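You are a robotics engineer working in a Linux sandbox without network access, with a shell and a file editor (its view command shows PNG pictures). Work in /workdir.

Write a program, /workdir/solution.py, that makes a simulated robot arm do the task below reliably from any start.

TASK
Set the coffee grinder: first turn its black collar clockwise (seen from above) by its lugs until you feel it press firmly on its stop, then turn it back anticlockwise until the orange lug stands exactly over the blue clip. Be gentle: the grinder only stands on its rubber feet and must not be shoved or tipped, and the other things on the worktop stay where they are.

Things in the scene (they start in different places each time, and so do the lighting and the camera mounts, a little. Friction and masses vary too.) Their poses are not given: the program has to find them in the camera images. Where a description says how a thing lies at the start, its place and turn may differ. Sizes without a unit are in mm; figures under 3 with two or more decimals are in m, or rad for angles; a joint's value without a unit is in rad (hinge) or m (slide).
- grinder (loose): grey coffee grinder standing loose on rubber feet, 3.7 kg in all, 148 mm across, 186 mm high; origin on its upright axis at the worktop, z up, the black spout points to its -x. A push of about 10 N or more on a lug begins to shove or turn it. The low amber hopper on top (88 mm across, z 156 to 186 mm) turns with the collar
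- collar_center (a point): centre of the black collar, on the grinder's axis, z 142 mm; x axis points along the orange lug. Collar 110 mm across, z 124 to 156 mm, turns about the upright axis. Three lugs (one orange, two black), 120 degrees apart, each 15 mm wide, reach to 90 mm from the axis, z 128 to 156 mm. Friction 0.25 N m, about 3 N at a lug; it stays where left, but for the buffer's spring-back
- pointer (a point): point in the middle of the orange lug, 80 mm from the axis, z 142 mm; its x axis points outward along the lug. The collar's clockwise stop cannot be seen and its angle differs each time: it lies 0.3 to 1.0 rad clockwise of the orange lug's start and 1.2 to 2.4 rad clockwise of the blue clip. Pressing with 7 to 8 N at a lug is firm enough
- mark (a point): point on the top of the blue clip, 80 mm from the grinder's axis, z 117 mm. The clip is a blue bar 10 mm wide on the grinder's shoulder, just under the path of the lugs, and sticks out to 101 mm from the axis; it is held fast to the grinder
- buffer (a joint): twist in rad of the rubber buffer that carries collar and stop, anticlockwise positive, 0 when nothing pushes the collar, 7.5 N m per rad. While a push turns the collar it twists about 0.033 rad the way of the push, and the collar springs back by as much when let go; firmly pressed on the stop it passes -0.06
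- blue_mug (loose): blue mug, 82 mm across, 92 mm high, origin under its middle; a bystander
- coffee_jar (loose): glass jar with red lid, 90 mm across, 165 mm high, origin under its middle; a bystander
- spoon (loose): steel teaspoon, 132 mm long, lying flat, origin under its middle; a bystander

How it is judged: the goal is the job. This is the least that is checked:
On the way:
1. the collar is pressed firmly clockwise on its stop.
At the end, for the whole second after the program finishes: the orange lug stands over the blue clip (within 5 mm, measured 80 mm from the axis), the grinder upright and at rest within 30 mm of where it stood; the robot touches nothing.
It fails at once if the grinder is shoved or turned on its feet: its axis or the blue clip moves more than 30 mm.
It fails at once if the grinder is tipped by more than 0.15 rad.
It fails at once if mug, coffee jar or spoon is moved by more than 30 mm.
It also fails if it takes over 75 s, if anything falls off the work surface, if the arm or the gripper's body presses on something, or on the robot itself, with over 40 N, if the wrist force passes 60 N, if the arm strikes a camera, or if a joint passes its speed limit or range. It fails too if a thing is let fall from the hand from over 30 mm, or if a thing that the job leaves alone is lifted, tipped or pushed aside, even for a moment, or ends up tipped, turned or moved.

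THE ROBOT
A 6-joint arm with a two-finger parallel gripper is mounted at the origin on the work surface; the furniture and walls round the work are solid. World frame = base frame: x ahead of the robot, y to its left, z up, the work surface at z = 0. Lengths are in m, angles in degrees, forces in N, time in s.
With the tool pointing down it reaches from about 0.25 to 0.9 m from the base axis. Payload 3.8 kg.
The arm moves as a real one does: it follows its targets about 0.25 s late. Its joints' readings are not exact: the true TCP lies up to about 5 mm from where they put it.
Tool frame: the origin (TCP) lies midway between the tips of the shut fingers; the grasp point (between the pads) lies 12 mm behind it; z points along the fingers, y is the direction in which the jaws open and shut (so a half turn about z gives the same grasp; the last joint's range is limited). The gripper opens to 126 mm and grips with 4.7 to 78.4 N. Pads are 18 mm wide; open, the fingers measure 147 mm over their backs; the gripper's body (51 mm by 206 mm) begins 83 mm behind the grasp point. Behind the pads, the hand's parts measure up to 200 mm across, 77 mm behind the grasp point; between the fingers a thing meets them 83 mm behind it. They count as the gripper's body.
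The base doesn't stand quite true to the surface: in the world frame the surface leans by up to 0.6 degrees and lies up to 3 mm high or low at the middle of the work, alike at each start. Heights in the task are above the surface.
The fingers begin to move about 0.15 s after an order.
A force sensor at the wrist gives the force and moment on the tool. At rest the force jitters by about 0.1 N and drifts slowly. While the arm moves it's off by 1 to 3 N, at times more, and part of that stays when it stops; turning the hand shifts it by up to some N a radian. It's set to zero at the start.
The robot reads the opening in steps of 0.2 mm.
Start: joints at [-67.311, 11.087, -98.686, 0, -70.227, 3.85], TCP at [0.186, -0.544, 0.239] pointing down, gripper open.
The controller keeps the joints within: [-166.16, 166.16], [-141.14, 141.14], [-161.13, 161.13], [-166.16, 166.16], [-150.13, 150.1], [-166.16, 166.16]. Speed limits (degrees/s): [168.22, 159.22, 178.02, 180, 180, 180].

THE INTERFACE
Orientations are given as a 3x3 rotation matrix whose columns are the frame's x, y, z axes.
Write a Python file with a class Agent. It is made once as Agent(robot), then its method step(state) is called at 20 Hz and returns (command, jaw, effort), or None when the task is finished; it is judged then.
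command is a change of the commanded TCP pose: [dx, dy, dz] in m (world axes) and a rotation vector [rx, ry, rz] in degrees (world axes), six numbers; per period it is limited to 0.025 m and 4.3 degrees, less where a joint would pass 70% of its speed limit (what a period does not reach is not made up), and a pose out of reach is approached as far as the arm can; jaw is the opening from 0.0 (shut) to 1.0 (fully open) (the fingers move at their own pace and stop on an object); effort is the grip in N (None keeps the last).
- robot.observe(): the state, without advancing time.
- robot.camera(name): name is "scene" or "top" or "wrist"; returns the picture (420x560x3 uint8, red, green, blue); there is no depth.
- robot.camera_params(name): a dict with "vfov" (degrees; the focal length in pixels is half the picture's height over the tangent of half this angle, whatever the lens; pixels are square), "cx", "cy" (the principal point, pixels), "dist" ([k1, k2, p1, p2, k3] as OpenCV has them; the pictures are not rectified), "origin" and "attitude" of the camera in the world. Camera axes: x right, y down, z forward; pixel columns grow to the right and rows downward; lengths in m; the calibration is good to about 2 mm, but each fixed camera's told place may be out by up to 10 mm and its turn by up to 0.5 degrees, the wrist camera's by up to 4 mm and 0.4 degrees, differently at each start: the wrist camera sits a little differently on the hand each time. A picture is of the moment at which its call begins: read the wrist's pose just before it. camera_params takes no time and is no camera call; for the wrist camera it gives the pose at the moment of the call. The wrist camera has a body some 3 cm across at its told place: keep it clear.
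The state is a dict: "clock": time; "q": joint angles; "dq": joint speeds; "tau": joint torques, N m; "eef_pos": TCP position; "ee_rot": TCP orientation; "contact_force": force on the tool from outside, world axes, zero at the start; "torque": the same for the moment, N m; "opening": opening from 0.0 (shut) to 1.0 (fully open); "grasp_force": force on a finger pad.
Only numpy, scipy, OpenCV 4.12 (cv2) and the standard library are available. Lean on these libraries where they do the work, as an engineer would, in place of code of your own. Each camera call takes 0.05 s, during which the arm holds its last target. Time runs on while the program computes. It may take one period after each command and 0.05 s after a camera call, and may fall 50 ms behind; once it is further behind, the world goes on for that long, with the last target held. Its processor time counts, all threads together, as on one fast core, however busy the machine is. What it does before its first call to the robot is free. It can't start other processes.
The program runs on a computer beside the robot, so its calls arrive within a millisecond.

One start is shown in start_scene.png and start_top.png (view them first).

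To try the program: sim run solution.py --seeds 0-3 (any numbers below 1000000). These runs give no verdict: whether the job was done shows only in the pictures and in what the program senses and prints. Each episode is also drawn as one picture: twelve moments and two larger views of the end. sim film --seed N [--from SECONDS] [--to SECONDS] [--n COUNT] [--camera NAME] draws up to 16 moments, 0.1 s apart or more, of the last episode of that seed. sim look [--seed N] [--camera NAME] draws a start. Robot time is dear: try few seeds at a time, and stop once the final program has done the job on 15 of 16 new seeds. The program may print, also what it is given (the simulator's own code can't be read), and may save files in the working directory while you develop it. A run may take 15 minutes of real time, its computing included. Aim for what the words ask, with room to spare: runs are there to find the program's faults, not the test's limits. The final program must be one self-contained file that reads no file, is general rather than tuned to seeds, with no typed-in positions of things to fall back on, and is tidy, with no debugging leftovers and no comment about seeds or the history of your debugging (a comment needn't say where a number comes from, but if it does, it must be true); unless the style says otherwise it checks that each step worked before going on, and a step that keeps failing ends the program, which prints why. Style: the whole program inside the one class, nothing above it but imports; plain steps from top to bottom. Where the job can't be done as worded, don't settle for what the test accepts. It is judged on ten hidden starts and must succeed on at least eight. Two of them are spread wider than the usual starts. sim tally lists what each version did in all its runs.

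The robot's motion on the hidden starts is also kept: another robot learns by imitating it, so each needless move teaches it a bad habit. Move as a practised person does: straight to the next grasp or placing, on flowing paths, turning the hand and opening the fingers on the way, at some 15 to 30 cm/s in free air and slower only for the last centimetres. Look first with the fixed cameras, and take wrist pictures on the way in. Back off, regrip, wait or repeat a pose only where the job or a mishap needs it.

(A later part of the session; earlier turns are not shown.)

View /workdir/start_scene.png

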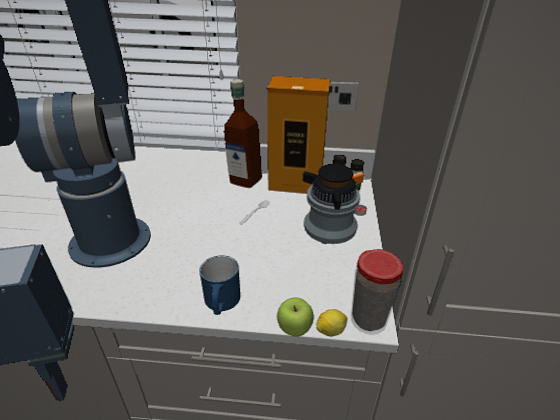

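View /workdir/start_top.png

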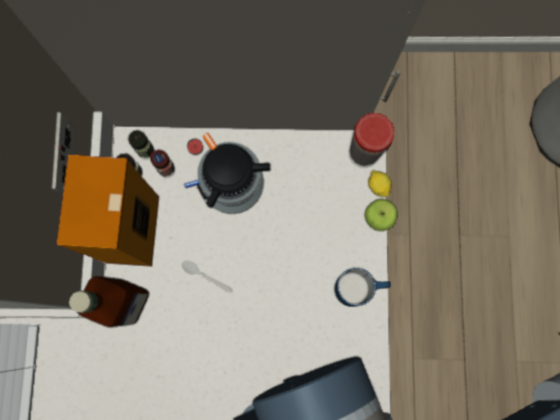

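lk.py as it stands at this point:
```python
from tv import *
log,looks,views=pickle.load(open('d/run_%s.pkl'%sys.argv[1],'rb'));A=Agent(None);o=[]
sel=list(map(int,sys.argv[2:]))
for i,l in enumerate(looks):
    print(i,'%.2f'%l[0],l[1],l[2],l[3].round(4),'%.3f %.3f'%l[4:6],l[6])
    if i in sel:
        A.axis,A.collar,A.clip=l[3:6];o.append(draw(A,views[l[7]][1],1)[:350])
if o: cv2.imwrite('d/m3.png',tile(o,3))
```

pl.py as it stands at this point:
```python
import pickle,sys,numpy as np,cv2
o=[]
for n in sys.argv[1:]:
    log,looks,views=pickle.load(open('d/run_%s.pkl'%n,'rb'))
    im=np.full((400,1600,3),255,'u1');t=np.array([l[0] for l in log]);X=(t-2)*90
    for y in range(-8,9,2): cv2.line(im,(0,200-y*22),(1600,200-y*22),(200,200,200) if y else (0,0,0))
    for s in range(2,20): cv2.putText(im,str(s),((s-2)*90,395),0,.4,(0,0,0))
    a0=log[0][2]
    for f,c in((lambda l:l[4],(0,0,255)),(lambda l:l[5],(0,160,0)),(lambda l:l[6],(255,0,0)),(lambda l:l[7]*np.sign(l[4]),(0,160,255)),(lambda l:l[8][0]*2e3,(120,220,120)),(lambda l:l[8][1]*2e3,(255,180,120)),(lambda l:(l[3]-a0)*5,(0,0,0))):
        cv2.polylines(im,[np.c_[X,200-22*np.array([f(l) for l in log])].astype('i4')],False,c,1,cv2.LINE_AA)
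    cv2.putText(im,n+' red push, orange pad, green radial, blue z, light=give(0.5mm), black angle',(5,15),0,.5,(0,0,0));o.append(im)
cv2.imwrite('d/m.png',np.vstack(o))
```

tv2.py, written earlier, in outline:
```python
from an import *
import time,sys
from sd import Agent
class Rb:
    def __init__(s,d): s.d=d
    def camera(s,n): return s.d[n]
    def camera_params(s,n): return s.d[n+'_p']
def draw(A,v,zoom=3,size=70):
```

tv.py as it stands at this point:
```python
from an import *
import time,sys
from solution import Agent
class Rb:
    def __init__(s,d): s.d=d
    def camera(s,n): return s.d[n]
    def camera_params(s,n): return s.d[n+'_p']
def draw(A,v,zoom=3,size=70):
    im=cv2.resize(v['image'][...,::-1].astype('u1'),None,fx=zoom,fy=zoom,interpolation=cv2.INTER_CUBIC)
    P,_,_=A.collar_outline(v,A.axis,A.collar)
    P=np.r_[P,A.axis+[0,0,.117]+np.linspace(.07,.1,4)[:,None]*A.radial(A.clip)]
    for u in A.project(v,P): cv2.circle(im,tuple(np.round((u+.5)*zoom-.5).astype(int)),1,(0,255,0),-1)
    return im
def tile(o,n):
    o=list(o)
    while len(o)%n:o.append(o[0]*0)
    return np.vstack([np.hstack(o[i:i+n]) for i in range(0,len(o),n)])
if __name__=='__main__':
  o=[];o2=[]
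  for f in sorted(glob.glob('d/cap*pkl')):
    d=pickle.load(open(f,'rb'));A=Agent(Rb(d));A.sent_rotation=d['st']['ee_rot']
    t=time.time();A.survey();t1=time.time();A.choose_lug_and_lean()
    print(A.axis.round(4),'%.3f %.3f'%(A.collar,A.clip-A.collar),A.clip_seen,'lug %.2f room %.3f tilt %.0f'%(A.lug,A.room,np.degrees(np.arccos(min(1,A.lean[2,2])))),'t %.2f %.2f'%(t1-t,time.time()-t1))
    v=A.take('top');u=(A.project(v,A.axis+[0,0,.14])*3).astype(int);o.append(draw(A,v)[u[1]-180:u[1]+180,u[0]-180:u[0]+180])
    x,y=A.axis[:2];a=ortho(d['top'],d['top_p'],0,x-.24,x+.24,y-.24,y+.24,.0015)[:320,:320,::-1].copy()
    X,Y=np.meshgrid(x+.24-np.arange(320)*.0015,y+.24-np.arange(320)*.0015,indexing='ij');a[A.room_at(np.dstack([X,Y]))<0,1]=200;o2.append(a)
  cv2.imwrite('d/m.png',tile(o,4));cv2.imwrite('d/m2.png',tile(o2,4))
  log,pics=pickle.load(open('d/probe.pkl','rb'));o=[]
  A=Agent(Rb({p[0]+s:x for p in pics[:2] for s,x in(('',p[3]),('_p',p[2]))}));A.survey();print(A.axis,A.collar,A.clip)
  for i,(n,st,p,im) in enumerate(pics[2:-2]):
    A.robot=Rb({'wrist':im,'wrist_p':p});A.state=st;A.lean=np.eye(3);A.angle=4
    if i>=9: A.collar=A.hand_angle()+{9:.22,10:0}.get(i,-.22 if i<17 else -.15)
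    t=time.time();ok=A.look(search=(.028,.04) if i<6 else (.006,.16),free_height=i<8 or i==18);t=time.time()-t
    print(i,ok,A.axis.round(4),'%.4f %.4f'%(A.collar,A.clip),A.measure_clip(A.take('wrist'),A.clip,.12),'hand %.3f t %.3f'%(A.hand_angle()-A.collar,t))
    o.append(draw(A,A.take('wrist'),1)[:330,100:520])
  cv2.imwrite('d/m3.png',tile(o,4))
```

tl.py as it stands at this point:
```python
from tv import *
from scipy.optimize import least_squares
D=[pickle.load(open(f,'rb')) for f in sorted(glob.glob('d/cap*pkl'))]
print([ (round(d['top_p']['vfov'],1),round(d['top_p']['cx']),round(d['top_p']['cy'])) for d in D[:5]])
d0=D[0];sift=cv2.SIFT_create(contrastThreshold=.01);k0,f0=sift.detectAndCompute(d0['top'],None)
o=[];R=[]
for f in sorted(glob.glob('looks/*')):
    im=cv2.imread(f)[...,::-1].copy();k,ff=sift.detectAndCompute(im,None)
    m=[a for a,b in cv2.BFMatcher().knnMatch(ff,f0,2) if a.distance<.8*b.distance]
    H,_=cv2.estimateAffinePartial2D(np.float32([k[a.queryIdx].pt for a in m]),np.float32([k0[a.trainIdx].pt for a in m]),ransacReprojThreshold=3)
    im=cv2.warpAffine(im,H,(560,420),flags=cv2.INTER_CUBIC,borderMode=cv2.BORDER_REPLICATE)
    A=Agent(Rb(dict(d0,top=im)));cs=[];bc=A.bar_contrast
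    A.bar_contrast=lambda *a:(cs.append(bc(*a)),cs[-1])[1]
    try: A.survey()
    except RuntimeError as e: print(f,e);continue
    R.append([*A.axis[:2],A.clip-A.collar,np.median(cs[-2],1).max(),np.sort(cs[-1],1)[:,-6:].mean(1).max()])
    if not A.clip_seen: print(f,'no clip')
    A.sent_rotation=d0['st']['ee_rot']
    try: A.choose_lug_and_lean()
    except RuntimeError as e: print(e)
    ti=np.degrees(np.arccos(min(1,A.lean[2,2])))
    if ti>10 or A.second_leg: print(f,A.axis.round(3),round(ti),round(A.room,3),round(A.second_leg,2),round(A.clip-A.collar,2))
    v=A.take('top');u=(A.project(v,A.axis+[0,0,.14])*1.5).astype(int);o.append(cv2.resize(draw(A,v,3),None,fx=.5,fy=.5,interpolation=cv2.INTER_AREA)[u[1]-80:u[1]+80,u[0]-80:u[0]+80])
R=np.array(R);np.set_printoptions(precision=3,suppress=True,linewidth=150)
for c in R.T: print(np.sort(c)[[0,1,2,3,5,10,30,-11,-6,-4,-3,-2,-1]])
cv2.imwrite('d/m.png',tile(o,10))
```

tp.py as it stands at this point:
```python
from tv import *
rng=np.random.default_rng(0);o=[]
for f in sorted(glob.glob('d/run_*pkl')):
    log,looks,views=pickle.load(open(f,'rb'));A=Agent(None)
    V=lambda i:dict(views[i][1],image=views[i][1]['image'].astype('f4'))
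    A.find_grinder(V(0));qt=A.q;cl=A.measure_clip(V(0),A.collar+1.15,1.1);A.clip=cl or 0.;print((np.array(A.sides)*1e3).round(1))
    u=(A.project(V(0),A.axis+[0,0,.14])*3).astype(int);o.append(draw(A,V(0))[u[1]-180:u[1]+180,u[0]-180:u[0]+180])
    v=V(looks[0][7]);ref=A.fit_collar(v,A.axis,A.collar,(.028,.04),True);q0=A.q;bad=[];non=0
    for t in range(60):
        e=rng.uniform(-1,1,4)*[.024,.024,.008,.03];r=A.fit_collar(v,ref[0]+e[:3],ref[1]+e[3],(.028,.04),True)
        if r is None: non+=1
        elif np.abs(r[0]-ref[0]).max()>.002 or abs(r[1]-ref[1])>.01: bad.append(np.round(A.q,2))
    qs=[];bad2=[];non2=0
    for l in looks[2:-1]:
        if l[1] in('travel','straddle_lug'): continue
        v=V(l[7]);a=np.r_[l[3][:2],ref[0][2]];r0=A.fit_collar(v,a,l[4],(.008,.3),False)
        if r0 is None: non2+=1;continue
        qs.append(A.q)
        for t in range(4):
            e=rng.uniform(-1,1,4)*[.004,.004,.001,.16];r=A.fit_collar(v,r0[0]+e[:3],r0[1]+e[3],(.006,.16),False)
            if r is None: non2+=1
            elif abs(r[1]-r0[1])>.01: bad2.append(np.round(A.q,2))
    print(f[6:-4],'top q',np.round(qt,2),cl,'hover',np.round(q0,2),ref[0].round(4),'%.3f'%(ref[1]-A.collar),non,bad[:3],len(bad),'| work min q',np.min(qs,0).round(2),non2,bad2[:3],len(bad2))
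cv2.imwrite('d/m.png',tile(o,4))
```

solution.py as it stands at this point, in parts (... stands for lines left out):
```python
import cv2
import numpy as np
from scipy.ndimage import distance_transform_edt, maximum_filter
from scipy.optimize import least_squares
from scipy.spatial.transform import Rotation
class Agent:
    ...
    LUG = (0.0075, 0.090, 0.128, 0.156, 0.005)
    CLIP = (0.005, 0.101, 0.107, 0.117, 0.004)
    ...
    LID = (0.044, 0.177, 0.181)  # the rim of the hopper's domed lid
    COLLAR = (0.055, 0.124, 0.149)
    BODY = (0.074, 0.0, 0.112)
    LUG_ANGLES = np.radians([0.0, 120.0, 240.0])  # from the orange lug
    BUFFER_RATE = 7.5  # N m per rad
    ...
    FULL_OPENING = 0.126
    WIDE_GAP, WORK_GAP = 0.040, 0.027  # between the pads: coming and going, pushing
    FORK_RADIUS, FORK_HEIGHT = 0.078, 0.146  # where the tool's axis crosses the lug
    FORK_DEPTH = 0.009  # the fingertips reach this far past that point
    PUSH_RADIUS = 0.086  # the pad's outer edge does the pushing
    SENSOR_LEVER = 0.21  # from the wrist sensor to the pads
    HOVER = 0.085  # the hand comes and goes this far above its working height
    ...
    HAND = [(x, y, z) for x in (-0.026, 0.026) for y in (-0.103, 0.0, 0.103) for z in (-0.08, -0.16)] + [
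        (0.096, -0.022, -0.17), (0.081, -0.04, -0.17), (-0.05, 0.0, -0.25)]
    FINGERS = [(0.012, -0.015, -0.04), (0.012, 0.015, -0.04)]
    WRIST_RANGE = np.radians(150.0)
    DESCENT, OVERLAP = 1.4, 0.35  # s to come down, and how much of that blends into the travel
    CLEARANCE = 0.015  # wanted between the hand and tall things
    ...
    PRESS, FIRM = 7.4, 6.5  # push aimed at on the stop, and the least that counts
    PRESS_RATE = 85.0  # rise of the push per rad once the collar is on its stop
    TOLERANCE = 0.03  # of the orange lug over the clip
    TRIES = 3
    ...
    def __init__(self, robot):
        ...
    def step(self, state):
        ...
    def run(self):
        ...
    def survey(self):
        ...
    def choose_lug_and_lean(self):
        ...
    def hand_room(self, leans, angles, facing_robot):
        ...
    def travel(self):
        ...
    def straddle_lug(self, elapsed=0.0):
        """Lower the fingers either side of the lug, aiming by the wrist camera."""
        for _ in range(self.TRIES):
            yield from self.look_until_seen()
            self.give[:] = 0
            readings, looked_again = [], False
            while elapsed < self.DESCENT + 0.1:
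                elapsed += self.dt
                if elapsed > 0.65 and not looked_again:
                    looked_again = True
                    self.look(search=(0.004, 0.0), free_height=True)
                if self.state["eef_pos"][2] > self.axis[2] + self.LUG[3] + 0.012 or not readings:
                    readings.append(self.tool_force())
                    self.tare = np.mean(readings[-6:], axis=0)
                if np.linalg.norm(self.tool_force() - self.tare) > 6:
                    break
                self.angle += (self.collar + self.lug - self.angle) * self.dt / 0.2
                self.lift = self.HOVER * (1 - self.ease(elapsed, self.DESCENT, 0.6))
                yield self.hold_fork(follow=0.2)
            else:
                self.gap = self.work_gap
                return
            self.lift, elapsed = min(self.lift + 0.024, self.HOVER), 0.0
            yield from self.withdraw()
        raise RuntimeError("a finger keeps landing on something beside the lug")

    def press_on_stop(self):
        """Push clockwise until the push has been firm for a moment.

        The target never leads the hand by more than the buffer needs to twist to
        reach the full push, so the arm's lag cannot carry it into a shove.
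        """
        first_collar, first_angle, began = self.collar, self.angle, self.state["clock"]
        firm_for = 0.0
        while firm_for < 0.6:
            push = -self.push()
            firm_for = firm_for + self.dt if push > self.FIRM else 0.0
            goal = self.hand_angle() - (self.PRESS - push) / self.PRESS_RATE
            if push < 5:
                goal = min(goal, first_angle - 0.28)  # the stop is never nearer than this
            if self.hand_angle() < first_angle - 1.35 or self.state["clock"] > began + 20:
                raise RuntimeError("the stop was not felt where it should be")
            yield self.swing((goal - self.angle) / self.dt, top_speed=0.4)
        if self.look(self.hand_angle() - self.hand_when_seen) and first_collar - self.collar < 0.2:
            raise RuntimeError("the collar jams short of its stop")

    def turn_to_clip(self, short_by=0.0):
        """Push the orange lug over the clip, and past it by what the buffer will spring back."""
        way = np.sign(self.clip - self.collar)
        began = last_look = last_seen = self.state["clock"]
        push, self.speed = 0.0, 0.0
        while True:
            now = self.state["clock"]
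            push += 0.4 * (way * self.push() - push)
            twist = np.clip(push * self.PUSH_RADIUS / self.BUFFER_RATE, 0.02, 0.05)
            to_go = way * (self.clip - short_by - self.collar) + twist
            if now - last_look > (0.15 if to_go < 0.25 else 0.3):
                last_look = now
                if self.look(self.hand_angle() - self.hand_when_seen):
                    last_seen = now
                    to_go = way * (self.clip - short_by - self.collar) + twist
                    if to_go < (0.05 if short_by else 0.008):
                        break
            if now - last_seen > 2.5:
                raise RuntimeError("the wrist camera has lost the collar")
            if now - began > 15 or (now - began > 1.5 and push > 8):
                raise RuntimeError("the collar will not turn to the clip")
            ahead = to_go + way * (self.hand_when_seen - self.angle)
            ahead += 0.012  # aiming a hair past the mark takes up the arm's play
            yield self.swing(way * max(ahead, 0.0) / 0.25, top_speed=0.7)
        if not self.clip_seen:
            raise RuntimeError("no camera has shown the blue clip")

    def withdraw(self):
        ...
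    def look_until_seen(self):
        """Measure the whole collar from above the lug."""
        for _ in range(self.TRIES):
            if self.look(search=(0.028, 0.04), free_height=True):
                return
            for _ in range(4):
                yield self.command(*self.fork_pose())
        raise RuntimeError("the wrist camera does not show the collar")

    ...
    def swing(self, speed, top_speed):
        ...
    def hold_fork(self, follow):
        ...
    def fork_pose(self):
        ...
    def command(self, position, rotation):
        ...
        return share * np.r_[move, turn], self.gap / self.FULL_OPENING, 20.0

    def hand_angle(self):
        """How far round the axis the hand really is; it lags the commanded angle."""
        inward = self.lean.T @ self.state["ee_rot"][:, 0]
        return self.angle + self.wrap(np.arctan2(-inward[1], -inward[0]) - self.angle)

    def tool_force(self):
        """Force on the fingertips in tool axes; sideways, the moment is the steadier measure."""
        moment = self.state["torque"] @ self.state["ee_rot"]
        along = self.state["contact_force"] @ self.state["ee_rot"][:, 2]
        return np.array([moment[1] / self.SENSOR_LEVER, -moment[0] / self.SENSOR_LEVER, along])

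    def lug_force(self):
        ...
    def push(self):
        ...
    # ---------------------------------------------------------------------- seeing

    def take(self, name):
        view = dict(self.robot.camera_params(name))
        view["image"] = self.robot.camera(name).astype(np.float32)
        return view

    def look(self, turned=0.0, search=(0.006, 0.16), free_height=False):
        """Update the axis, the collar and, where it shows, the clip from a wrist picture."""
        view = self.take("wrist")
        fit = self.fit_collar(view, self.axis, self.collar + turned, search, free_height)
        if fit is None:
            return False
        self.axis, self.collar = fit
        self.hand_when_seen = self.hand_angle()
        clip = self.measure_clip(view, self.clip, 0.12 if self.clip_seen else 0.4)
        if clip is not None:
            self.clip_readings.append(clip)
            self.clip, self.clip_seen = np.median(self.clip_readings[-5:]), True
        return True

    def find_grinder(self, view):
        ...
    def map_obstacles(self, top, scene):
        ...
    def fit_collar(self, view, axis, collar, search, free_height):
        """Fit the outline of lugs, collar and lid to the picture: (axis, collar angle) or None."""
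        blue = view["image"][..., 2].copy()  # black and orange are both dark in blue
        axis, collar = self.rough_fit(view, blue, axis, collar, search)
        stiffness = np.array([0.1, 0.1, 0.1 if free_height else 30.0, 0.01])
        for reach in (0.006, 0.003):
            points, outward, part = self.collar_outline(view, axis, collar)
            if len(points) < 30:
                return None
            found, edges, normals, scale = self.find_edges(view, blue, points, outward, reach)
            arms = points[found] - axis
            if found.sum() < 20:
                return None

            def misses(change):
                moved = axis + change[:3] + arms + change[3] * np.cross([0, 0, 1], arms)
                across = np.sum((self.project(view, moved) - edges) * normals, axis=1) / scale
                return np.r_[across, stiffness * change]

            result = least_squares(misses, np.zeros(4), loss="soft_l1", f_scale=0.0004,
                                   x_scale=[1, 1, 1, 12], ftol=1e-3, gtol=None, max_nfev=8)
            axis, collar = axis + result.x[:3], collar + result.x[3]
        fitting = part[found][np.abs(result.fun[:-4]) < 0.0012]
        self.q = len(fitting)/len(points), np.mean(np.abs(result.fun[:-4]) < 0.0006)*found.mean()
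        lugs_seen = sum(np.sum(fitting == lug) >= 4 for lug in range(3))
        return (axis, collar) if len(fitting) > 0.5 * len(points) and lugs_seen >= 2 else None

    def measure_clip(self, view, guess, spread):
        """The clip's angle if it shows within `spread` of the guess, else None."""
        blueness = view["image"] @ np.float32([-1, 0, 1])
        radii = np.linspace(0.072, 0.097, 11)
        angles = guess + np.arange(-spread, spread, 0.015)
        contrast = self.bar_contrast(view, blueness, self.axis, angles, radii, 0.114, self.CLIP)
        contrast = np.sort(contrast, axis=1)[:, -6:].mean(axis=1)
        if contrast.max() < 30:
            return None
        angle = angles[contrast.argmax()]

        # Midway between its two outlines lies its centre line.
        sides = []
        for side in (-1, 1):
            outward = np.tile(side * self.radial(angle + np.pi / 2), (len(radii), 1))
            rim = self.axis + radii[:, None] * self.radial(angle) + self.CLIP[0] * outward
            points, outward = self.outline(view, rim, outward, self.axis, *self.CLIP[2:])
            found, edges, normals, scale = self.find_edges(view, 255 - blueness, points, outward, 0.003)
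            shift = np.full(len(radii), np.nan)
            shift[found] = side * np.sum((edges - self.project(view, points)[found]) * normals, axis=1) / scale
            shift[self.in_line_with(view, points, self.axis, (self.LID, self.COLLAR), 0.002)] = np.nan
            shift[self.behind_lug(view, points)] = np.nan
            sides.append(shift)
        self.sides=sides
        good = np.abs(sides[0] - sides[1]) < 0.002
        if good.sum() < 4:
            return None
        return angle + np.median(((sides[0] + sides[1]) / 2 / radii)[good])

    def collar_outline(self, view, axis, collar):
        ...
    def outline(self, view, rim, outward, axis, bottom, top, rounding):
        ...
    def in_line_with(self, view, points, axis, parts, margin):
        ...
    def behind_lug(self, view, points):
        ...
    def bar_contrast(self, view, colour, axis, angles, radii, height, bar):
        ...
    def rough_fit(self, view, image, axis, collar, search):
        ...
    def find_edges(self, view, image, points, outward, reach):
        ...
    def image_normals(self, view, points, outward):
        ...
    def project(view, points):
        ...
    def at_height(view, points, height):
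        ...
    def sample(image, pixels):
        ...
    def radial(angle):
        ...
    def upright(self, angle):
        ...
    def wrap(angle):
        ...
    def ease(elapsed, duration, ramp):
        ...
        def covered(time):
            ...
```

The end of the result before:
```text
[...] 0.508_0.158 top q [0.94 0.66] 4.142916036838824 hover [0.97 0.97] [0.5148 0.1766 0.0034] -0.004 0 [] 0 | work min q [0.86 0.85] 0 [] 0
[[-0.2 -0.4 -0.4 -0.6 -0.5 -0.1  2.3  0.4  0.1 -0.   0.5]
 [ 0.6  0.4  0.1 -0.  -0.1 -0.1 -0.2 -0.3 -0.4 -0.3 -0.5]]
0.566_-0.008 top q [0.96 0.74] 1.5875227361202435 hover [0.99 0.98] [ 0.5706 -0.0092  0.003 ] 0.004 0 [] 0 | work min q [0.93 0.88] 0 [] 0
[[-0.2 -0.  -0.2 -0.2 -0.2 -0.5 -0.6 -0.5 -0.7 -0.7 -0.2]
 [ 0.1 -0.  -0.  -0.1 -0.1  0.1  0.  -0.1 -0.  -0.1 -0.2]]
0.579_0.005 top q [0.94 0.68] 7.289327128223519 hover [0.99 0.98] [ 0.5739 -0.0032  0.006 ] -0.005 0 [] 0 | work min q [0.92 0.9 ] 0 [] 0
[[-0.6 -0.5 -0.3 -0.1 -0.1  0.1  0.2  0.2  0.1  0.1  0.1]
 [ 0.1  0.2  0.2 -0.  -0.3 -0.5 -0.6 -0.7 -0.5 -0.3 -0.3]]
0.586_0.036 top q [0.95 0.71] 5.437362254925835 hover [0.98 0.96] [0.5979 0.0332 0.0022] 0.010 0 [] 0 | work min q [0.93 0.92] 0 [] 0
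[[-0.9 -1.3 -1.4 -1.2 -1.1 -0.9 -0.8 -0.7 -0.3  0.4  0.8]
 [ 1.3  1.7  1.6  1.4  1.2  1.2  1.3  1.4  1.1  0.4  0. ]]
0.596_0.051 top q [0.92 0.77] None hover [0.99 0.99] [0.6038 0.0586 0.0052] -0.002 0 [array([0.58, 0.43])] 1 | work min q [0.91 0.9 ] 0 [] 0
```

```bash
cd /workdir; python3 - <<'E'
s=open('solution.py').read()
def rep(a,b):
    global s
    assert s.count(a)==1,a
    s=s.replace(a,b)
rep("        self.sides=sides\n","")
rep("        self.q = len(fitting)/len(points), np.mean(np.abs(result.fun[:-4]) < 0.0006)*found.mean()\n","")
rep("len(fitting) > 0.5 *","len(fitting) > 0.7 *")
rep("good = np.abs(sides[0] - sides[1]) < 0.002","pixel = 1 / self.image_normals(view, points, outward)[2]\n        good = np.abs(sides[0] - sides[1]) < 0.0013 + pixel")
rep('''        self.hand_when_seen = self.hand_angle()
''','''        self.fork_when_seen = self.fork_angle()
''')
s=s.replace("self.look(self.hand_angle() - self.hand_when_seen)","self.look(self.fork_angle() - self.fork_when_seen)")
rep('''            ahead = to_go + way * (self.hand_when_seen - self.angle)
            ahead += 0.012  # aiming a hair past the mark takes up the arm's play
            yield self.swing(way * max(ahead, 0.0) / 0.25, top_speed=0.7)''',
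'''            ahead = to_go + way * (self.fork_when_seen - self.angle)
            creep = 0.035 if ahead > -0.04 else 0.0  # the arm's play makes the last bit uncertain
            yield self.swing(way * max((ahead - 0.015) / 0.25, creep), top_speed=0.7)''')
rep("(0.05 if short_by else 0.008)","(0.05 if short_by else 0.014):  # the hand runs on this far")
s=s.replace("this far:","this far")
rep("(0.15 if to_go < 0.25 else 0.3)","(0.07 if to_go < 0.06 else 0.17 if to_go < 0.3 else 0.32)")
rep('''        """How far round the axis the hand really is; it lags the commanded angle."""''','''        """How far the hand has really turned; it lags the commanded angle."""''')
rep('''    def tool_force(self):''','''    def fork_angle(self):
        """How far round the axis the fingers really are."""
        x, y, _ = self.state["eef_pos"] - self.FORK_DEPTH * self.state["ee_rot"][:, 2] - self.axis
        return self.angle + self.wrap(np.arctan2(y, x) - self.angle)

    def tool_force(self):''')
open('solution.py','w').write(s)
E
grep -n "runs on" solution.py; sed -i "s/A.state=st;/A.state=st;/" tv.py; python3 tl.py | head -n -5;  cat solution.py tail.py > dev.py; sim run dev.py --seeds 148,7,9,2,0
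```

```text
234:                    if to_go < (0.05 if short_by else 0.014):  # the hand runs on this far
[(37.1, 273, 218), (37.1, 273, 218), (37.1, 273, 218), (37.1, 273, 218), (37.1, 273, 218)]
looks/105.png [ 0.513  0.14  -0.   ] 12 0.019 0.0 0.77
looks/106.png the top camera does not show the grinder
looks/108.png [ 0.499  0.147 -0.   ] 16 0.017 0.0 1.08
looks/109.png [ 0.517  0.174 -0.   ] 0 0.027 0.7 1.16
looks/115.png [ 0.468  0.142 -0.   ] 12 0.018 0.0 1.14
looks/123.png [ 0.579 -0.004 -0.   ] 20 0.017 0.0 1.23
looks/134.png [ 0.594 -0.034 -0.   ] 12 0.019 0.0 1.28
looks/135.png [ 0.598  0.056 -0.   ] 0 0.027 0.83 0.83
looks/141.png [ 0.506  0.177 -0.   ] 0 0.027 0.87 1.28
looks/147.png [0.502 0.15  0.   ] 20 0.015 0.0 1.14
looks/148.png [ 0.606  0.067 -0.   ] 0 0.027 1.33 1.75
looks/155.png [ 0.592  0.094 -0.   ] 0 0.027 1.6 1.63
seed 148: ran (20.2 s)
  peaks (forces smoothed over 0.04 s; joint_speed as a share of its limit): {'wrist_N': 9.15, 'joint_speed': 0.38}
  printed:
    Done: the orange lug stands +0.6 mm from the clip.
    0.596_0.051 tilt 0 lug 0.0 room 0.027 clip seen top True second leg 1.39
    press: 3.1s peak 7.2 pad 6.9 end rad -2.2 z -5.0 | max|F| press 9.9 turn 4.9 descent 1.2| turn 10.2s push 3.3
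    looks 23 failed 0; z 5.1; top->wrist [7.9 7.6 5.2] axis drift [ 0.2 -0.5 -0.1] clip wrist-top mm [-0.4 -0.3] collar wrist-top -0.2 stop 0.44 2.19
seed 7: ran (14.3 s)
  peaks (forces smoothed over 0.04 s; joint_speed as a share of its limit): {'wrist_N': 9.13, 'joint_speed': 0.29}
  printed:
    Done: the orange lug stands +0.0 mm from the clip.
    0.566_0.072 tilt 12 lug -2.1 room 0.017 clip seen top True second leg 0.00
    press: 2.7s peak 7.2 pad 6.7 end rad -1.3 z 0.8 | max|F| press 7.5 turn 5.3 descent 1.0| turn 4.2s push 3.2
    looks 19 failed 3; z 5.1; top->wrist [3.7 2.3 4.8] axis drift [-1.6 -0.   0.2] clip wrist-top mm [-0.2 -0.6] collar wrist-top -0.3 stop 0.16 2.00
seed 9: ran (15.8 s)
  peaks (forces smoothed over 0.04 s; joint_speed as a share of its limit): {'wrist_N': 9.65, 'joint_speed': 0.28}
  printed:
    Done: the orange lug stands -0.1 mm from the clip.
    0.518_0.116 tilt 0 lug 0.0 room 0.026 clip seen top True second leg 0.00
    press: 4.9s peak 7.2 pad 7.1 end rad -1.1 z 0.8 | max|F| press 7.4 turn 4.9 descent 1.0| turn 3.8s push 2.9
    looks 19 failed 0; z 5.1; top->wrist [-6.5 -3.6  4.9] axis drift [0.6 1.5 0.2] clip wrist-top mm [0.5 0.7] collar wrist-top 0.3 stop 0.77 1.77
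seed 2: ran (14.65 s)
  peaks (forces smoothed over 0.04 s; joint_speed as a share of its limit): {'wrist_N': 9.2, 'joint_speed': 0.29}
  printed:
    Done: the orange lug stands -0.4 mm from the clip.
    0.455_-0.087 tilt 0 lug -2.1 room 0.027 clip seen top True second leg 0.00
    press: 3.9s peak 7.1 pad 6.4 end rad -4.7 z -5.0 | max|F| press 9.9 turn 5.3 descent 0.7| turn 4.5s push 2.9
    looks 23 failed 0; z 3.9; top->wrist [-8.  -3.5  4. ] axis drift [ 3.9 -0.4 -0.1] clip wrist-top mm [-0.7 -0.7] collar wrist-top -0.1 stop 0.52 1.96
seed 0: ran (16.75 s)
  peaks (forces smoothed over 0.04 s; joint_speed as a share of its limit): {'wrist_N': 8.51, 'joint_speed': 0.28}
  printed:
    Done: the orange lug stands -0.4 mm from the clip.
    0.550_0.122 tilt 0 lug -2.1 room 0.016 clip seen top True second leg 0.00
    press: 5.2s peak 7.2 pad 6.8 end rad -2.5 z 1.2 | max|F| press 7.7 turn 5.2 descent 0.9| turn 4.2s push 3.1
    looks 20 failed 0; z 5.0; top->wrist [-6.9  1.6  4.9] axis drift [ 1.3 -2.2  0.1] clip wrist-top mm [0.3 0.3] collar wrist-top 0.5 stop 0.81 1.93
seed 0 drawn, picture: /workdir/pics/film_25_0.png
seed 2 drawn, picture: /workdir/pics/film_25_2.png
seed 7 drawn, picture: /workdir/pics/film_25_7.png
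seed 9 drawn, picture: /workdir/pics/film_25_9.png
seed 148 drawn, picture: /workdir/pics/film_25_148.png
5 run
```

```bash
cd /workdir; python3 lk.py 0.566_0.072 0 1 2 3 4 5 6 7 8;  python3 pl.py 0.566_0.072 0.455_-0.087 0.596_0.051;
sed 's/^        lugs_seen = /        self.qq=getattr(self,"qq",[])+[(round(len(fitting)\/len(points),2),round(found.mean(),2))]\n&/' solution.py > sd.py; sed 's/from solution/from sd/' tv.py > tv2.py; sed 's/from tv /from tv2 /; s/^    R.append/    print("Q",A.qq[0],f)\n&/; s/print(f,e);continue/print("Q",A.qq[0],f);continue/; s/d\/m.png/d\/m4.png/' tl.py > tl2.py; python3 tl2.py | grep ^Q | sort | head -8
```

View /workdir/d/m3.png

View /workdir/d/m.png

```text
0 3.55 travel True [0.5702 0.0741 0.0048] 3.807 5.648 5.6484437307785536
1 3.80 straddle_lug True [0.5702 0.074  0.0048] 3.807 5.648 5.64807328213118
2 7.45 press_on_stop False [0.5702 0.074  0.0048] 3.807 5.648 None
3 7.80 turn_to_clip False [0.5702 0.074  0.0048] 3.807 5.648 None
4 8.15 turn_to_clip False [0.5702 0.074  0.0048] 3.807 5.648 None
5 8.50 turn_to_clip True [0.5703 0.0737 0.0048] 3.648 5.648 None
6 8.85 turn_to_clip True [0.5703 0.0741 0.0048] 3.895 5.648 None
7 9.20 turn_to_clip True [0.5701 0.0742 0.0048] 4.142 5.648 None
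8 9.55 turn_to_clip True [0.57   0.0744 0.0048] 4.372 5.648 None
9 9.90 turn_to_clip True [0.5699 0.0746 0.0048] 4.626 5.648 None
10 10.25 turn_to_clip True [0.5696 0.0746 0.0048] 4.879 5.648 5.677669989196128
11 10.60 turn_to_clip True [0.5694 0.0747 0.0048] 5.134 5.648 5.643699697106945
12 10.95 turn_to_clip True [0.5691 0.0745 0.0048] 5.394 5.648 5.644002167870249
13 11.15 turn_to_clip True [0.5689 0.0744 0.0048] 5.532 5.648 None
14 11.35 turn_to_clip True [0.5689 0.0743 0.0048] 5.615 5.648 None
15 11.55 turn_to_clip True [0.5688 0.0743 0.0048] 5.656 5.648 None
16 11.65 turn_to_clip True [0.5688 0.0743 0.0048] 5.666 5.648 None
17 11.75 turn_to_clip True [0.5688 0.0743 0.0048] 5.673 5.648 None
18 12.90 withdraw True [0.5686 0.074  0.0051] 5.649 5.648 None
Q (0.7, np.float64(1.0)) looks/106.png
Q (0.81, np.float64(1.0)) looks/107.png
Q (0.82, np.float64(1.0)) looks/118.png
Q (0.82, np.float64(1.0)) looks/159.png
Q (0.83, np.float64(1.0)) looks/150.png
Q (0.85, np.float64(1.0)) looks/103.png
Q (0.85, np.float64(1.0)) looks/108.png
Q (0.85, np.float64(1.0)) looks/148.png
```

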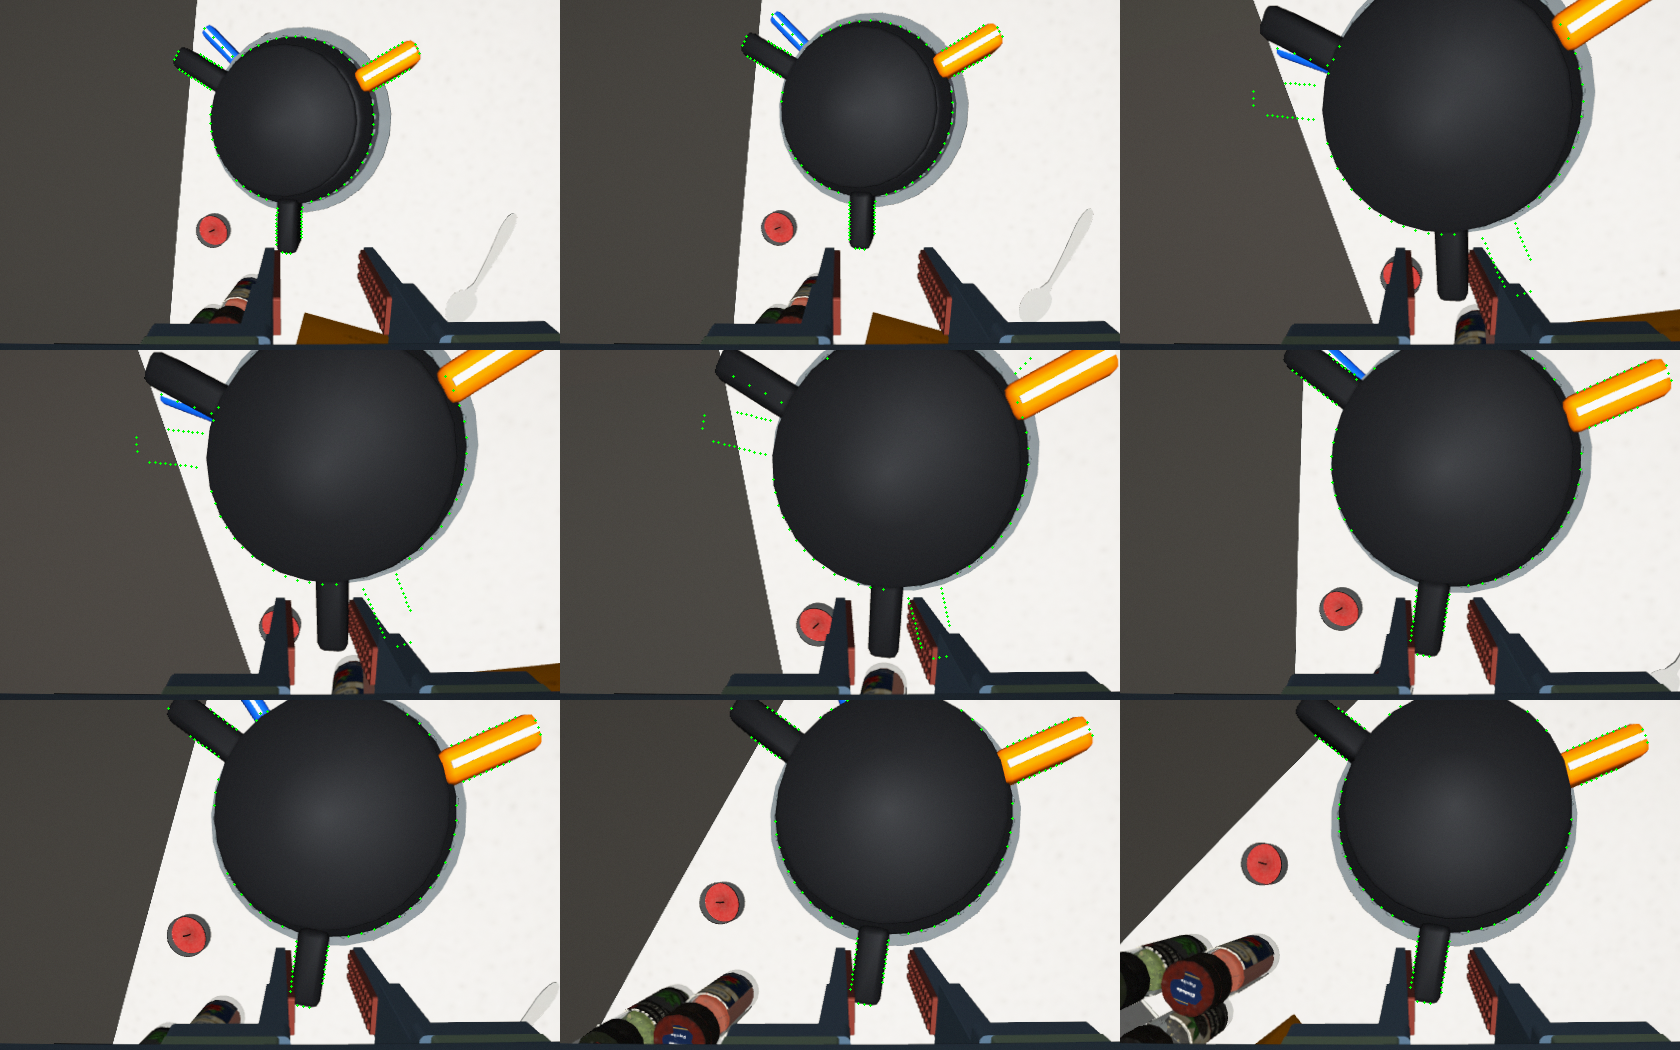

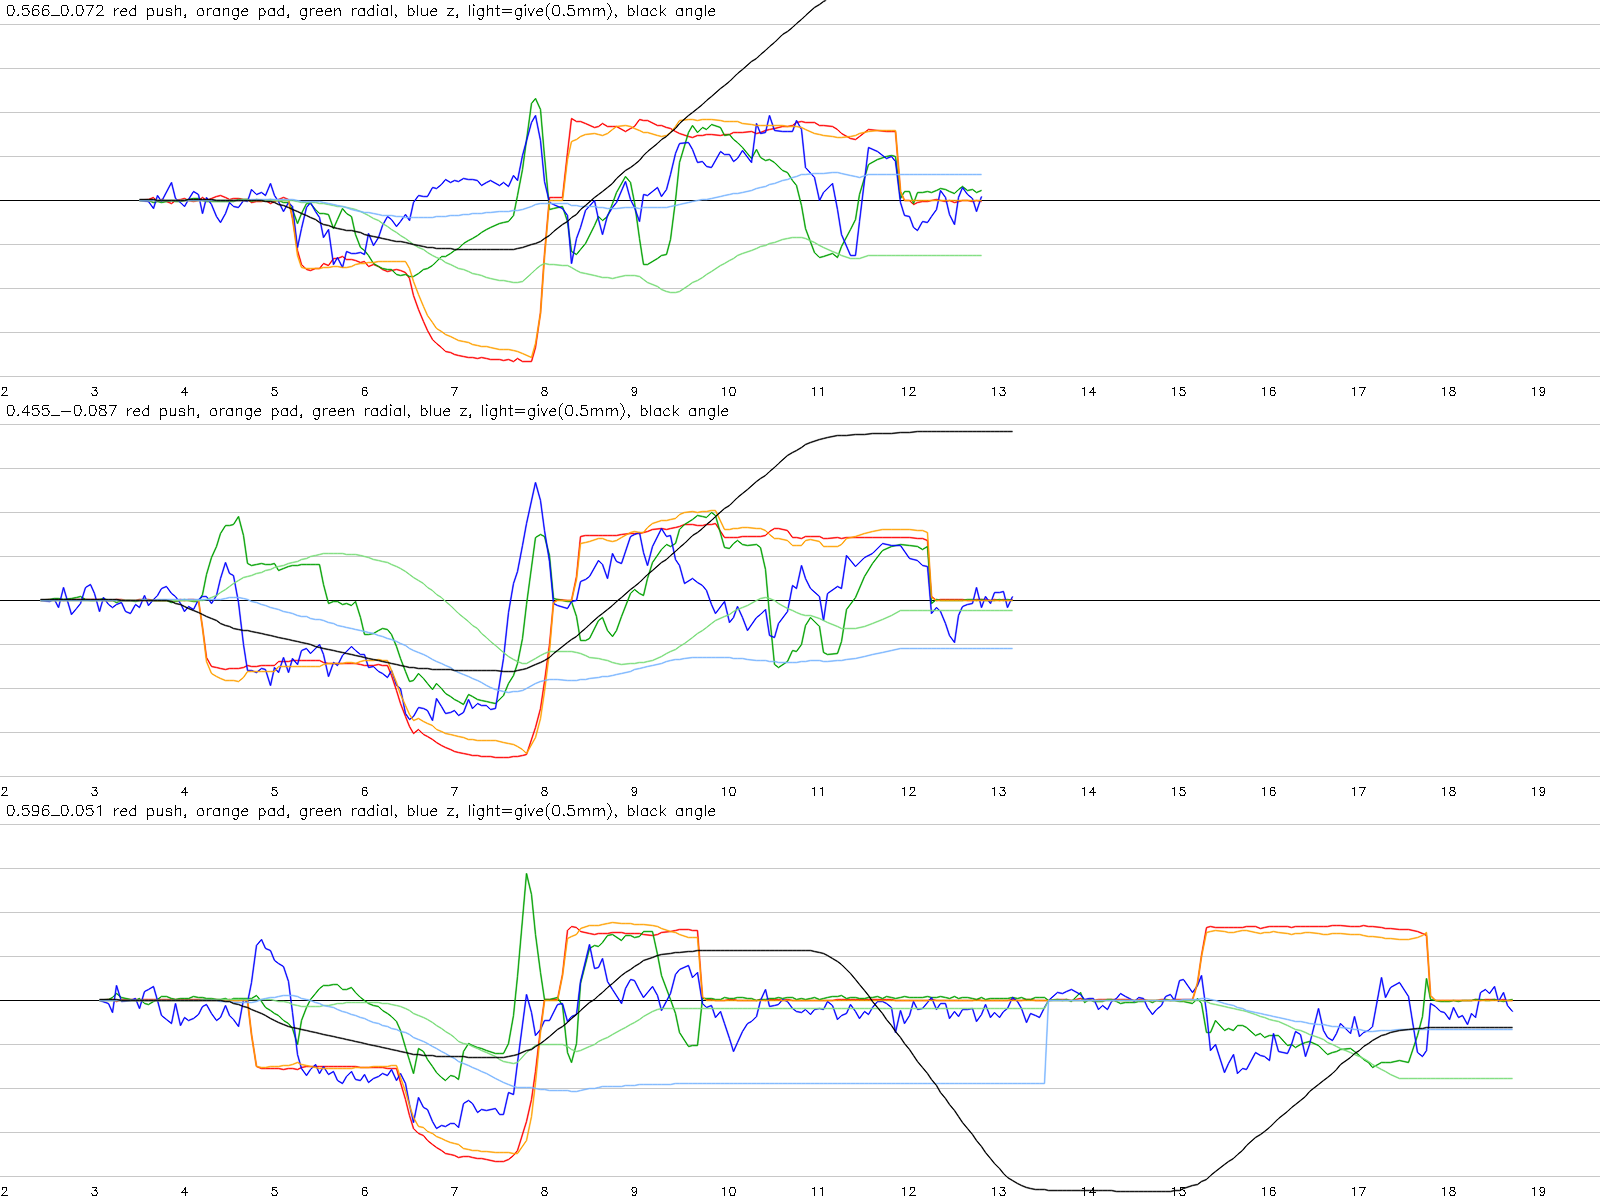

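```bash
cd /workdir; python3 - <<'E'
s=open('solution.py').read()
def rep(a,b):
    global s
    assert s.count(a)==1,a
    s=s.replace(a,b)
s=s.replace("self.look(self.fork_angle() - self.fork_when_seen)","self.look_while_pushing()")
rep("self.look(search=(0.004, 0.0), free_height=True)","self.look(self.collar, search=(0.004, 0.0), free_height=True)")
rep("self.look(search=(0.028, 0.04), free_height=True)","self.look(self.collar, search=(0.028, 0.04), free_height=True)")
rep('''    def look(self, turned=0.0, search=(0.006, 0.16), free_height=False):''','''    def look_while_pushing(self):
        return self.look(self.fork_angle() - self.lug, search=(0.006, 0.2), free_height=False)

    def look(self, guess, search, free_height):''')
rep("self.collar + turned, search","guess, search")
rep('''        x, y, _ = self.state["eef_pos"] - self.FORK_DEPTH * self.state["ee_rot"][:, 2] - self.axis
''','''        tip, pointing = self.state["eef_pos"] - self.axis, self.state["ee_rot"][:, 2]
        x, y, _ = tip + pointing * (self.FORK_HEIGHT - tip[2]) / pointing[2]
''')
rep("np.abs(result.fun[:-4]) < 0.0012]","np.abs(result.fun[:-4]) < 0.0008 + 0.5 / scale]")
open('solution.py','w').write(s)
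E
cat > mv.py <<'E'
from tv import *
A=Agent(None);o=[]
for f in sorted(glob.glob('d/run_*pkl')):
    log,looks,views=pickle.load(open(f,'rb'))
    v0=[v for n,v in views if n=='scene'][0];v1=views[-1][1]
    u=A.project(v0,looks[-1][3]*[1,1,0]+[0,-.03,.035]).astype(int)
    a,b=[cv2.GaussianBlur(v['image'].mean(2).astype('f4'),(0,0),.8) for v in(v0,v1)]
    W=np.float32([[1,0,u[0]-30],[0,1,u[1]-12]]);W0=W.copy()
    try: cc,W=cv2.findTransformECC(a[u[1]-12:u[1]+18,u[0]-30:u[0]+30].copy(),b,W,cv2.MOTION_TRANSLATION)
    except cv2.error: cc=0
    print(f[6:-4],'base moved px (2.3mm)',(W-W0)[:,2].round(2),round(cc,3))
    o.append(np.clip(128+3*(b-a),0,255).astype('u1')[100:350,190:430])
cv2.imwrite('d/m.png',tile(o,6))
E
python3 mv.py; python3 tl.py | grep -c 'does not\|no clip'; python3 tp.py 2>&1 | tail -1
```

```bash
cd /workdir; sed -n 1,275p solution.py
```

```text
0.455_-0.087 base moved px (2.3mm) [-0.04 -0.17] 0.995
0.480_0.014 base moved px (2.3mm) [-0.05 -0.08] 0.996
0.492_0.147 base moved px (2.3mm) [-0.   -0.13] 0.999
0.508_0.158 base moved px (2.3mm) [-0.02 -0.1 ] 0.998
0.518_0.116 base moved px (2.3mm) [ 0.12 -0.09] 0.997
0.550_0.122 base moved px (2.3mm) [ 0.01 -0.  ] 1.0
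0.566_-0.008 base moved px (2.3mm) [ 0.04 -0.14] 0.994
0.566_0.072 base moved px (2.3mm) [ 0.   -0.17] 0.996
0.579_0.005 base moved px (2.3mm) [ 0.1  -0.12] 0.992
0.586_0.036 base moved px (2.3mm) [ 0.   -0.09] 0.996
0.596_0.051 base moved px (2.3mm) [ 0.1  -0.09] 0.997
0
AttributeError: 'Agent' object has no attribute 'q'
```

```text
import cv2
import numpy as np
from scipy.ndimage import distance_transform_edt, maximum_filter
from scipy.optimize import least_squares
from scipy.spatial.transform import Rotation


class Agent:
    """Sets the grinder's collar with the half-open fingers astride one lug.

    One finger pushes the lug clockwise on to the stop, the other pushes it back
    while the wrist camera watches the collar. Lengths are in m, angles in rad
    (about the grinder's axis, anticlockwise from world x), forces in N.
    """

    # The grinder. Bars are (half width, reach, bottom, top, rounding of the edges).
    LUG = (0.0075, 0.090, 0.128, 0.156, 0.005)
    CLIP = (0.005, 0.101, 0.107, 0.117, 0.004)
    # Round parts are (radius, bottom, top).
    LID = (0.044, 0.177, 0.181)  # the rim of the hopper's domed lid
    COLLAR = (0.055, 0.124, 0.149)
    BODY = (0.074, 0.0, 0.112)
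    LUG_ANGLES = np.radians([0.0, 120.0, 240.0])  # from the orange lug
    BUFFER_RATE = 7.5  # N m per rad

    # The hand.
    FULL_OPENING = 0.126
    WIDE_GAP, WORK_GAP = 0.040, 0.027  # between the pads: coming and going, pushing
    FORK_RADIUS, FORK_HEIGHT = 0.078, 0.146  # where the tool's axis crosses the lug
    FORK_DEPTH = 0.009  # the fingertips reach this far past that point
    PUSH_RADIUS = 0.086  # the pad's outer edge does the pushing
    SENSOR_LEVER = 0.21  # from the wrist sensor to the pads
    HOVER = 0.085  # the hand comes and goes this far above its working height
    # Outermost points of body, camera and wrist, and of the fingers at hopper height, from that point.
    HAND = [(x, y, z) for x in (-0.026, 0.026) for y in (-0.103, 0.0, 0.103) for z in (-0.08, -0.16)] + [
        (0.096, -0.022, -0.17), (0.081, -0.04, -0.17), (-0.05, 0.0, -0.25)]
    FINGERS = [(0.012, -0.015, -0.04), (0.012, 0.015, -0.04)]
    WRIST_RANGE = np.radians(150.0)
    DESCENT, OVERLAP = 1.4, 0.35  # s to come down, and how much of that blends into the travel
    CLEARANCE = 0.015  # wanted between the hand and tall things

    # The job.
    PRESS, FIRM = 7.4, 6.5  # push aimed at on the stop, and the least that counts
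    PRESS_RATE = 85.0  # rise of the push per rad once the collar is on its stop
    TOLERANCE = 0.03  # of the orange lug over the clip
    TRIES = 3

    # ------------------------------------------------------------------ the job

    def __init__(self, robot):
        self.robot = robot
        self.state = None
        self.dt = 0.05
        self.gap = self.WIDE_GAP
        self.lift = self.HOVER
        self.speed = 0.0
        self.give = np.zeros(2)
        self.clip_readings = []
        self.job = self.run()

    def step(self, state):
        if self.state is not None:
            self.dt = float(np.clip(state["clock"] - self.state["clock"], 0.05, 0.1))
        self.state = state
        return next(self.job, None)

    def run(self):
        self.sent_position, self.sent_rotation = self.state["eef_pos"], self.state["ee_rot"]
        self.angle = np.arctan2(self.sent_rotation[1, 0], self.sent_rotation[0, 0]) + np.pi
        try:
            self.survey()
            self.choose_lug_and_lean()
            yield from self.travel()
            yield from self.straddle_lug(self.OVERLAP)
            yield from self.press_on_stop()
            if self.second_leg > 0:
                yield from self.turn_to_clip(short_by=self.second_leg)
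                yield from self.withdraw()
                self.lug -= self.LUG_ANGLES[1]
                yield from self.travel()
                yield from self.straddle_lug(self.OVERLAP)
            for attempt in range(self.TRIES):
                if attempt:
                    yield from self.straddle_lug()
                yield from self.turn_to_clip()
                yield from self.withdraw()
                yield from self.look_until_seen()
                miss = self.collar - self.clip
                if abs(miss) < self.TOLERANCE:
                    print(f"Done: the orange lug stands {80 * miss:+.1f} mm from the clip.")
                    return
            raise RuntimeError(f"the orange lug is still {80 * miss:+.1f} mm from the clip")
        except RuntimeError as reason:
            print(f"Giving up: {reason}.")
            if self.lift < self.HOVER:
                yield from self.withdraw()

    def survey(self):
        """Find the grinder, its clip and the tall things round it with the fixed cameras."""
        for _ in range(self.TRIES):
            top = self.take("top")
            if self.find_grinder(top):
                break
        else:
            raise RuntimeError("the top camera does not show the grinder")
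        self.clip = self.measure_clip(top, self.collar + 1.15, 1.1)
        self.clip_seen = self.clip is not None
        if not self.clip_seen:
            # Only the next black lug can hide it, and that moves off with the first turn.
            self.clip = self.collar + self.LUG_ANGLES[1]
        self.map_obstacles(top, self.take("scene"))

    def choose_lug_and_lean(self):
        """Pick the lug, and the least lean of the hand, that keep the whole turn clear.

        Where tall things leave no such choice, plan a change to the next lug on the way back.
        """
        tilts, headings = np.meshgrid(np.radians(np.arange(0, 25, 4)), np.radians(np.arange(0, 360, 20)))
        tilts = tilts.ravel()
        leans = Rotation.from_rotvec(tilts[:, None] * self.radial(headings.ravel())).as_matrix()
        furthest_stop = max(self.collar - 1.0, self.clip - 2.4)
        turns = np.linspace(furthest_stop - 0.18, self.clip + 0.14, 40)
        change_cost = np.where(turns < self.collar + 0.14, np.inf, 0.36)  # worth this much tilt
        change_cost[-1] = 0.0
        facing_robot = np.arctan2(self.axis[1], self.axis[0]) + np.pi

        best = np.inf
        for start in facing_robot + self.wrap(self.collar + self.LUG_ANGLES - facing_robot):
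            sweep = turns + start - self.collar
            first = np.minimum.accumulate(self.hand_room(leans, sweep, facing_robot), axis=1)
            second = np.minimum(*(self.hand_room(leans, sweep - self.LUG_ANGLES[1] - slack, facing_robot)
                                  for slack in (0.0, 0.14)))
            second = np.minimum.accumulate(second[:, ::-1], axis=1)[:, ::-1]
            second[:, -1] = np.inf
            room = np.minimum(first, second)  # by lean and by the turn at which the lug is changed
            cost = (tilts[:, None] + change_cost + 60 * np.maximum(self.CLEARANCE - room, 0)
                    - 0.2 * np.minimum(room, 0.04) + 0.02 * np.abs(sweep - facing_robot).max())
            i, j = np.unravel_index(cost.argmin(), cost.shape)
            if cost[i, j] < best:
                best, self.lug, self.lean, self.room = cost[i, j], start - self.collar, leans[i], room[i, j]
                self.work_gap = self.WORK_GAP + 0.01 * np.sin(tilts[i])
                self.second_leg = turns[-1] - turns[j]
        if self.room < 0.003:
            raise RuntimeError("there is no room for the hand beside the grinder")

    def hand_room(self, leans, angles, facing_robot):
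        """The hand's least distance from tall things and from the hopper, by lean and angle."""
        points = np.einsum("lij,ajk,pk->lapi", leans, self.upright(angles), self.HAND + self.FINGERS, optimize=True)
        points += self.FORK_RADIUS * self.radial(angles)[:, None]
        hand, fingers = np.split(points[..., :2], [len(self.HAND)], axis=2)
        room = np.minimum(self.room_at(hand + self.axis[:2]).min(axis=2),
                          np.linalg.norm(fingers, axis=-1).min(axis=2) - self.LID[0] + 0.003)
        return np.where(np.abs(angles - facing_robot) < self.WRIST_RANGE, room, -1.0)

    def travel(self):
        """Go straight to above the lug, turning the hand and setting the fingers on the way."""
        start, start_angle = self.sent_position, self.angle
        self.angle, self.pivot = self.collar + self.lug, self.axis.copy()
        goal, _ = self.fork_pose()
        start_lean = Rotation.from_matrix(self.sent_rotation @ self.upright(start_angle).T).as_rotvec()
        goal_lean = Rotation.from_matrix(self.lean).as_rotvec()
        turn = self.angle - start_angle
        duration = max(np.linalg.norm(goal - start) / 0.27, abs(turn) / 1.1 + 0.3) + 0.6
        elapsed = 0.0
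        while elapsed < duration:
            elapsed += self.dt
            turned = self.ease(elapsed, duration - 0.3, 0.6)
            lean = Rotation.from_rotvec(start_lean + turned * (goal_lean - start_lean)).as_matrix()
            self.lift = self.HOVER * (1 - self.ease(elapsed - duration + self.OVERLAP, self.DESCENT, 0.6))
            to_go = (1 - self.ease(elapsed, duration, 0.6)) * (goal - start)
            yield self.command(self.fork_pose()[0] - to_go, lean @ self.upright(start_angle + turned * turn))

    def straddle_lug(self, elapsed=0.0):
        """Lower the fingers either side of the lug, aiming by the wrist camera."""
        for _ in range(self.TRIES):
            yield from self.look_until_seen()
            self.give[:] = 0
            readings, looked_again = [], False
            while elapsed < self.DESCENT + 0.1:
                elapsed += self.dt
                if elapsed > 0.65 and not looked_again:
                    looked_again = True
                    self.look(self.collar, search=(0.004, 0.0), free_height=True)
                if self.state["eef_pos"][2] > self.axis[2] + self.LUG[3] + 0.012 or not readings:
                    readings.append(self.tool_force())
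                    self.tare = np.mean(readings[-6:], axis=0)
                if np.linalg.norm(self.tool_force() - self.tare) > 6:
                    break
                self.angle += (self.collar + self.lug - self.angle) * self.dt / 0.2
                self.lift = self.HOVER * (1 - self.ease(elapsed, self.DESCENT, 0.6))
                yield self.hold_fork(follow=0.2)
            else:
                self.gap = self.work_gap
                return
            self.lift, elapsed = min(self.lift + 0.024, self.HOVER), 0.0
            yield from self.withdraw()
        raise RuntimeError("a finger keeps landing on something beside the lug")

    def press_on_stop(self):
        """Push clockwise until the push has been firm for a moment.

        The target never leads the hand by more than the buffer needs to twist to
        reach the full push, so the arm's lag cannot carry it into a shove.
        """
        first_collar, first_angle, began = self.collar, self.angle, self.state["clock"]
        firm_for = 0.0
        while firm_for < 0.6:
            push = -self.push()
            firm_for = firm_for + self.dt if push > self.FIRM else 0.0
            goal = self.hand_angle() - (self.PRESS - push) / self.PRESS_RATE
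            if push < 5:
                goal = min(goal, first_angle - 0.28)  # the stop is never nearer than this
            if self.hand_angle() < first_angle - 1.35 or self.state["clock"] > began + 20:
                raise RuntimeError("the stop was not felt where it should be")
            yield self.swing((goal - self.angle) / self.dt, top_speed=0.4)
        if self.look_while_pushing() and first_collar - self.collar < 0.2:
            raise RuntimeError("the collar jams short of its stop")

    def turn_to_clip(self, short_by=0.0):
        """Push the orange lug over the clip, and past it by what the buffer will spring back."""
        way = np.sign(self.clip - self.collar)
        began = last_look = last_seen = self.state["clock"]
        push, self.speed = 0.0, 0.0
        while True:
            now = self.state["clock"]
            push += 0.4 * (way * self.push() - push)
            twist = np.clip(push * self.PUSH_RADIUS / self.BUFFER_RATE, 0.02, 0.05)
            to_go = way * (self.clip - short_by - self.collar) + twist
            if now - last_look > (0.07 if to_go < 0.06 else 0.17 if to_go < 0.3 else 0.32):
                last_look = now
                if self.look_while_pushing():
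                    last_seen = now
                    to_go = way * (self.clip - short_by - self.collar) + twist
                    if to_go < (0.05 if short_by else 0.014):  # the hand runs on this far
                        break
            if now - last_seen > 2.5:
                raise RuntimeError("the wrist camera has lost the collar")
            if now - began > 15 or (now - began > 1.5 and push > 8):
                raise RuntimeError("the collar will not turn to the clip")
            ahead = to_go + way * (self.fork_when_seen - self.angle)
            creep = 0.035 if ahead > -0.04 else 0.0  # the arm's play makes the last bit uncertain
            yield self.swing(way * max((ahead - 0.015) / 0.25, creep), top_speed=0.7)
        if not self.clip_seen:
            raise RuntimeError("no camera has shown the blue clip")

    def withdraw(self):
        """Open the fingers off the lug and rise."""
        self.gap, self.speed = self.WIDE_GAP, 0.0
        start, elapsed = self.lift, 0.0
        while elapsed < 1.2:
            elapsed += self.dt
            self.lift = start + (self.HOVER - start) * self.ease(elapsed - 0.1, 0.9, 0.4)
            yield self.command(*self.fork_pose())
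        self.lift = self.HOVER

    def look_until_seen(self):
        """Measure the whole collar from above the lug."""
        for _ in range(self.TRIES):
            if self.look(self.collar, search=(0.028, 0.04), free_height=True):
                return
            for _ in range(4):
                yield self.command(*self.fork_pose())
        raise RuntimeError("the wrist camera does not show the collar")

    # ------------------------------------------------------------ moving and feeling

    def swing(self, speed, top_speed):
        """One period of turning about the grinder's axis, speeding up gently."""
        self.speed = np.clip(speed, max(min(self.speed, 0) - 1.5 * self.dt, -top_speed),
                             min(max(self.speed, 0) + 1.5 * self.dt, top_speed))
        self.angle += self.speed * self.dt
        force = self.lug_force()
        if np.linalg.norm(force) > 18:
            raise RuntimeError("the hand has run into something")
        # The pads cling to the lug, so the hand gives way along the lug and in height.
```

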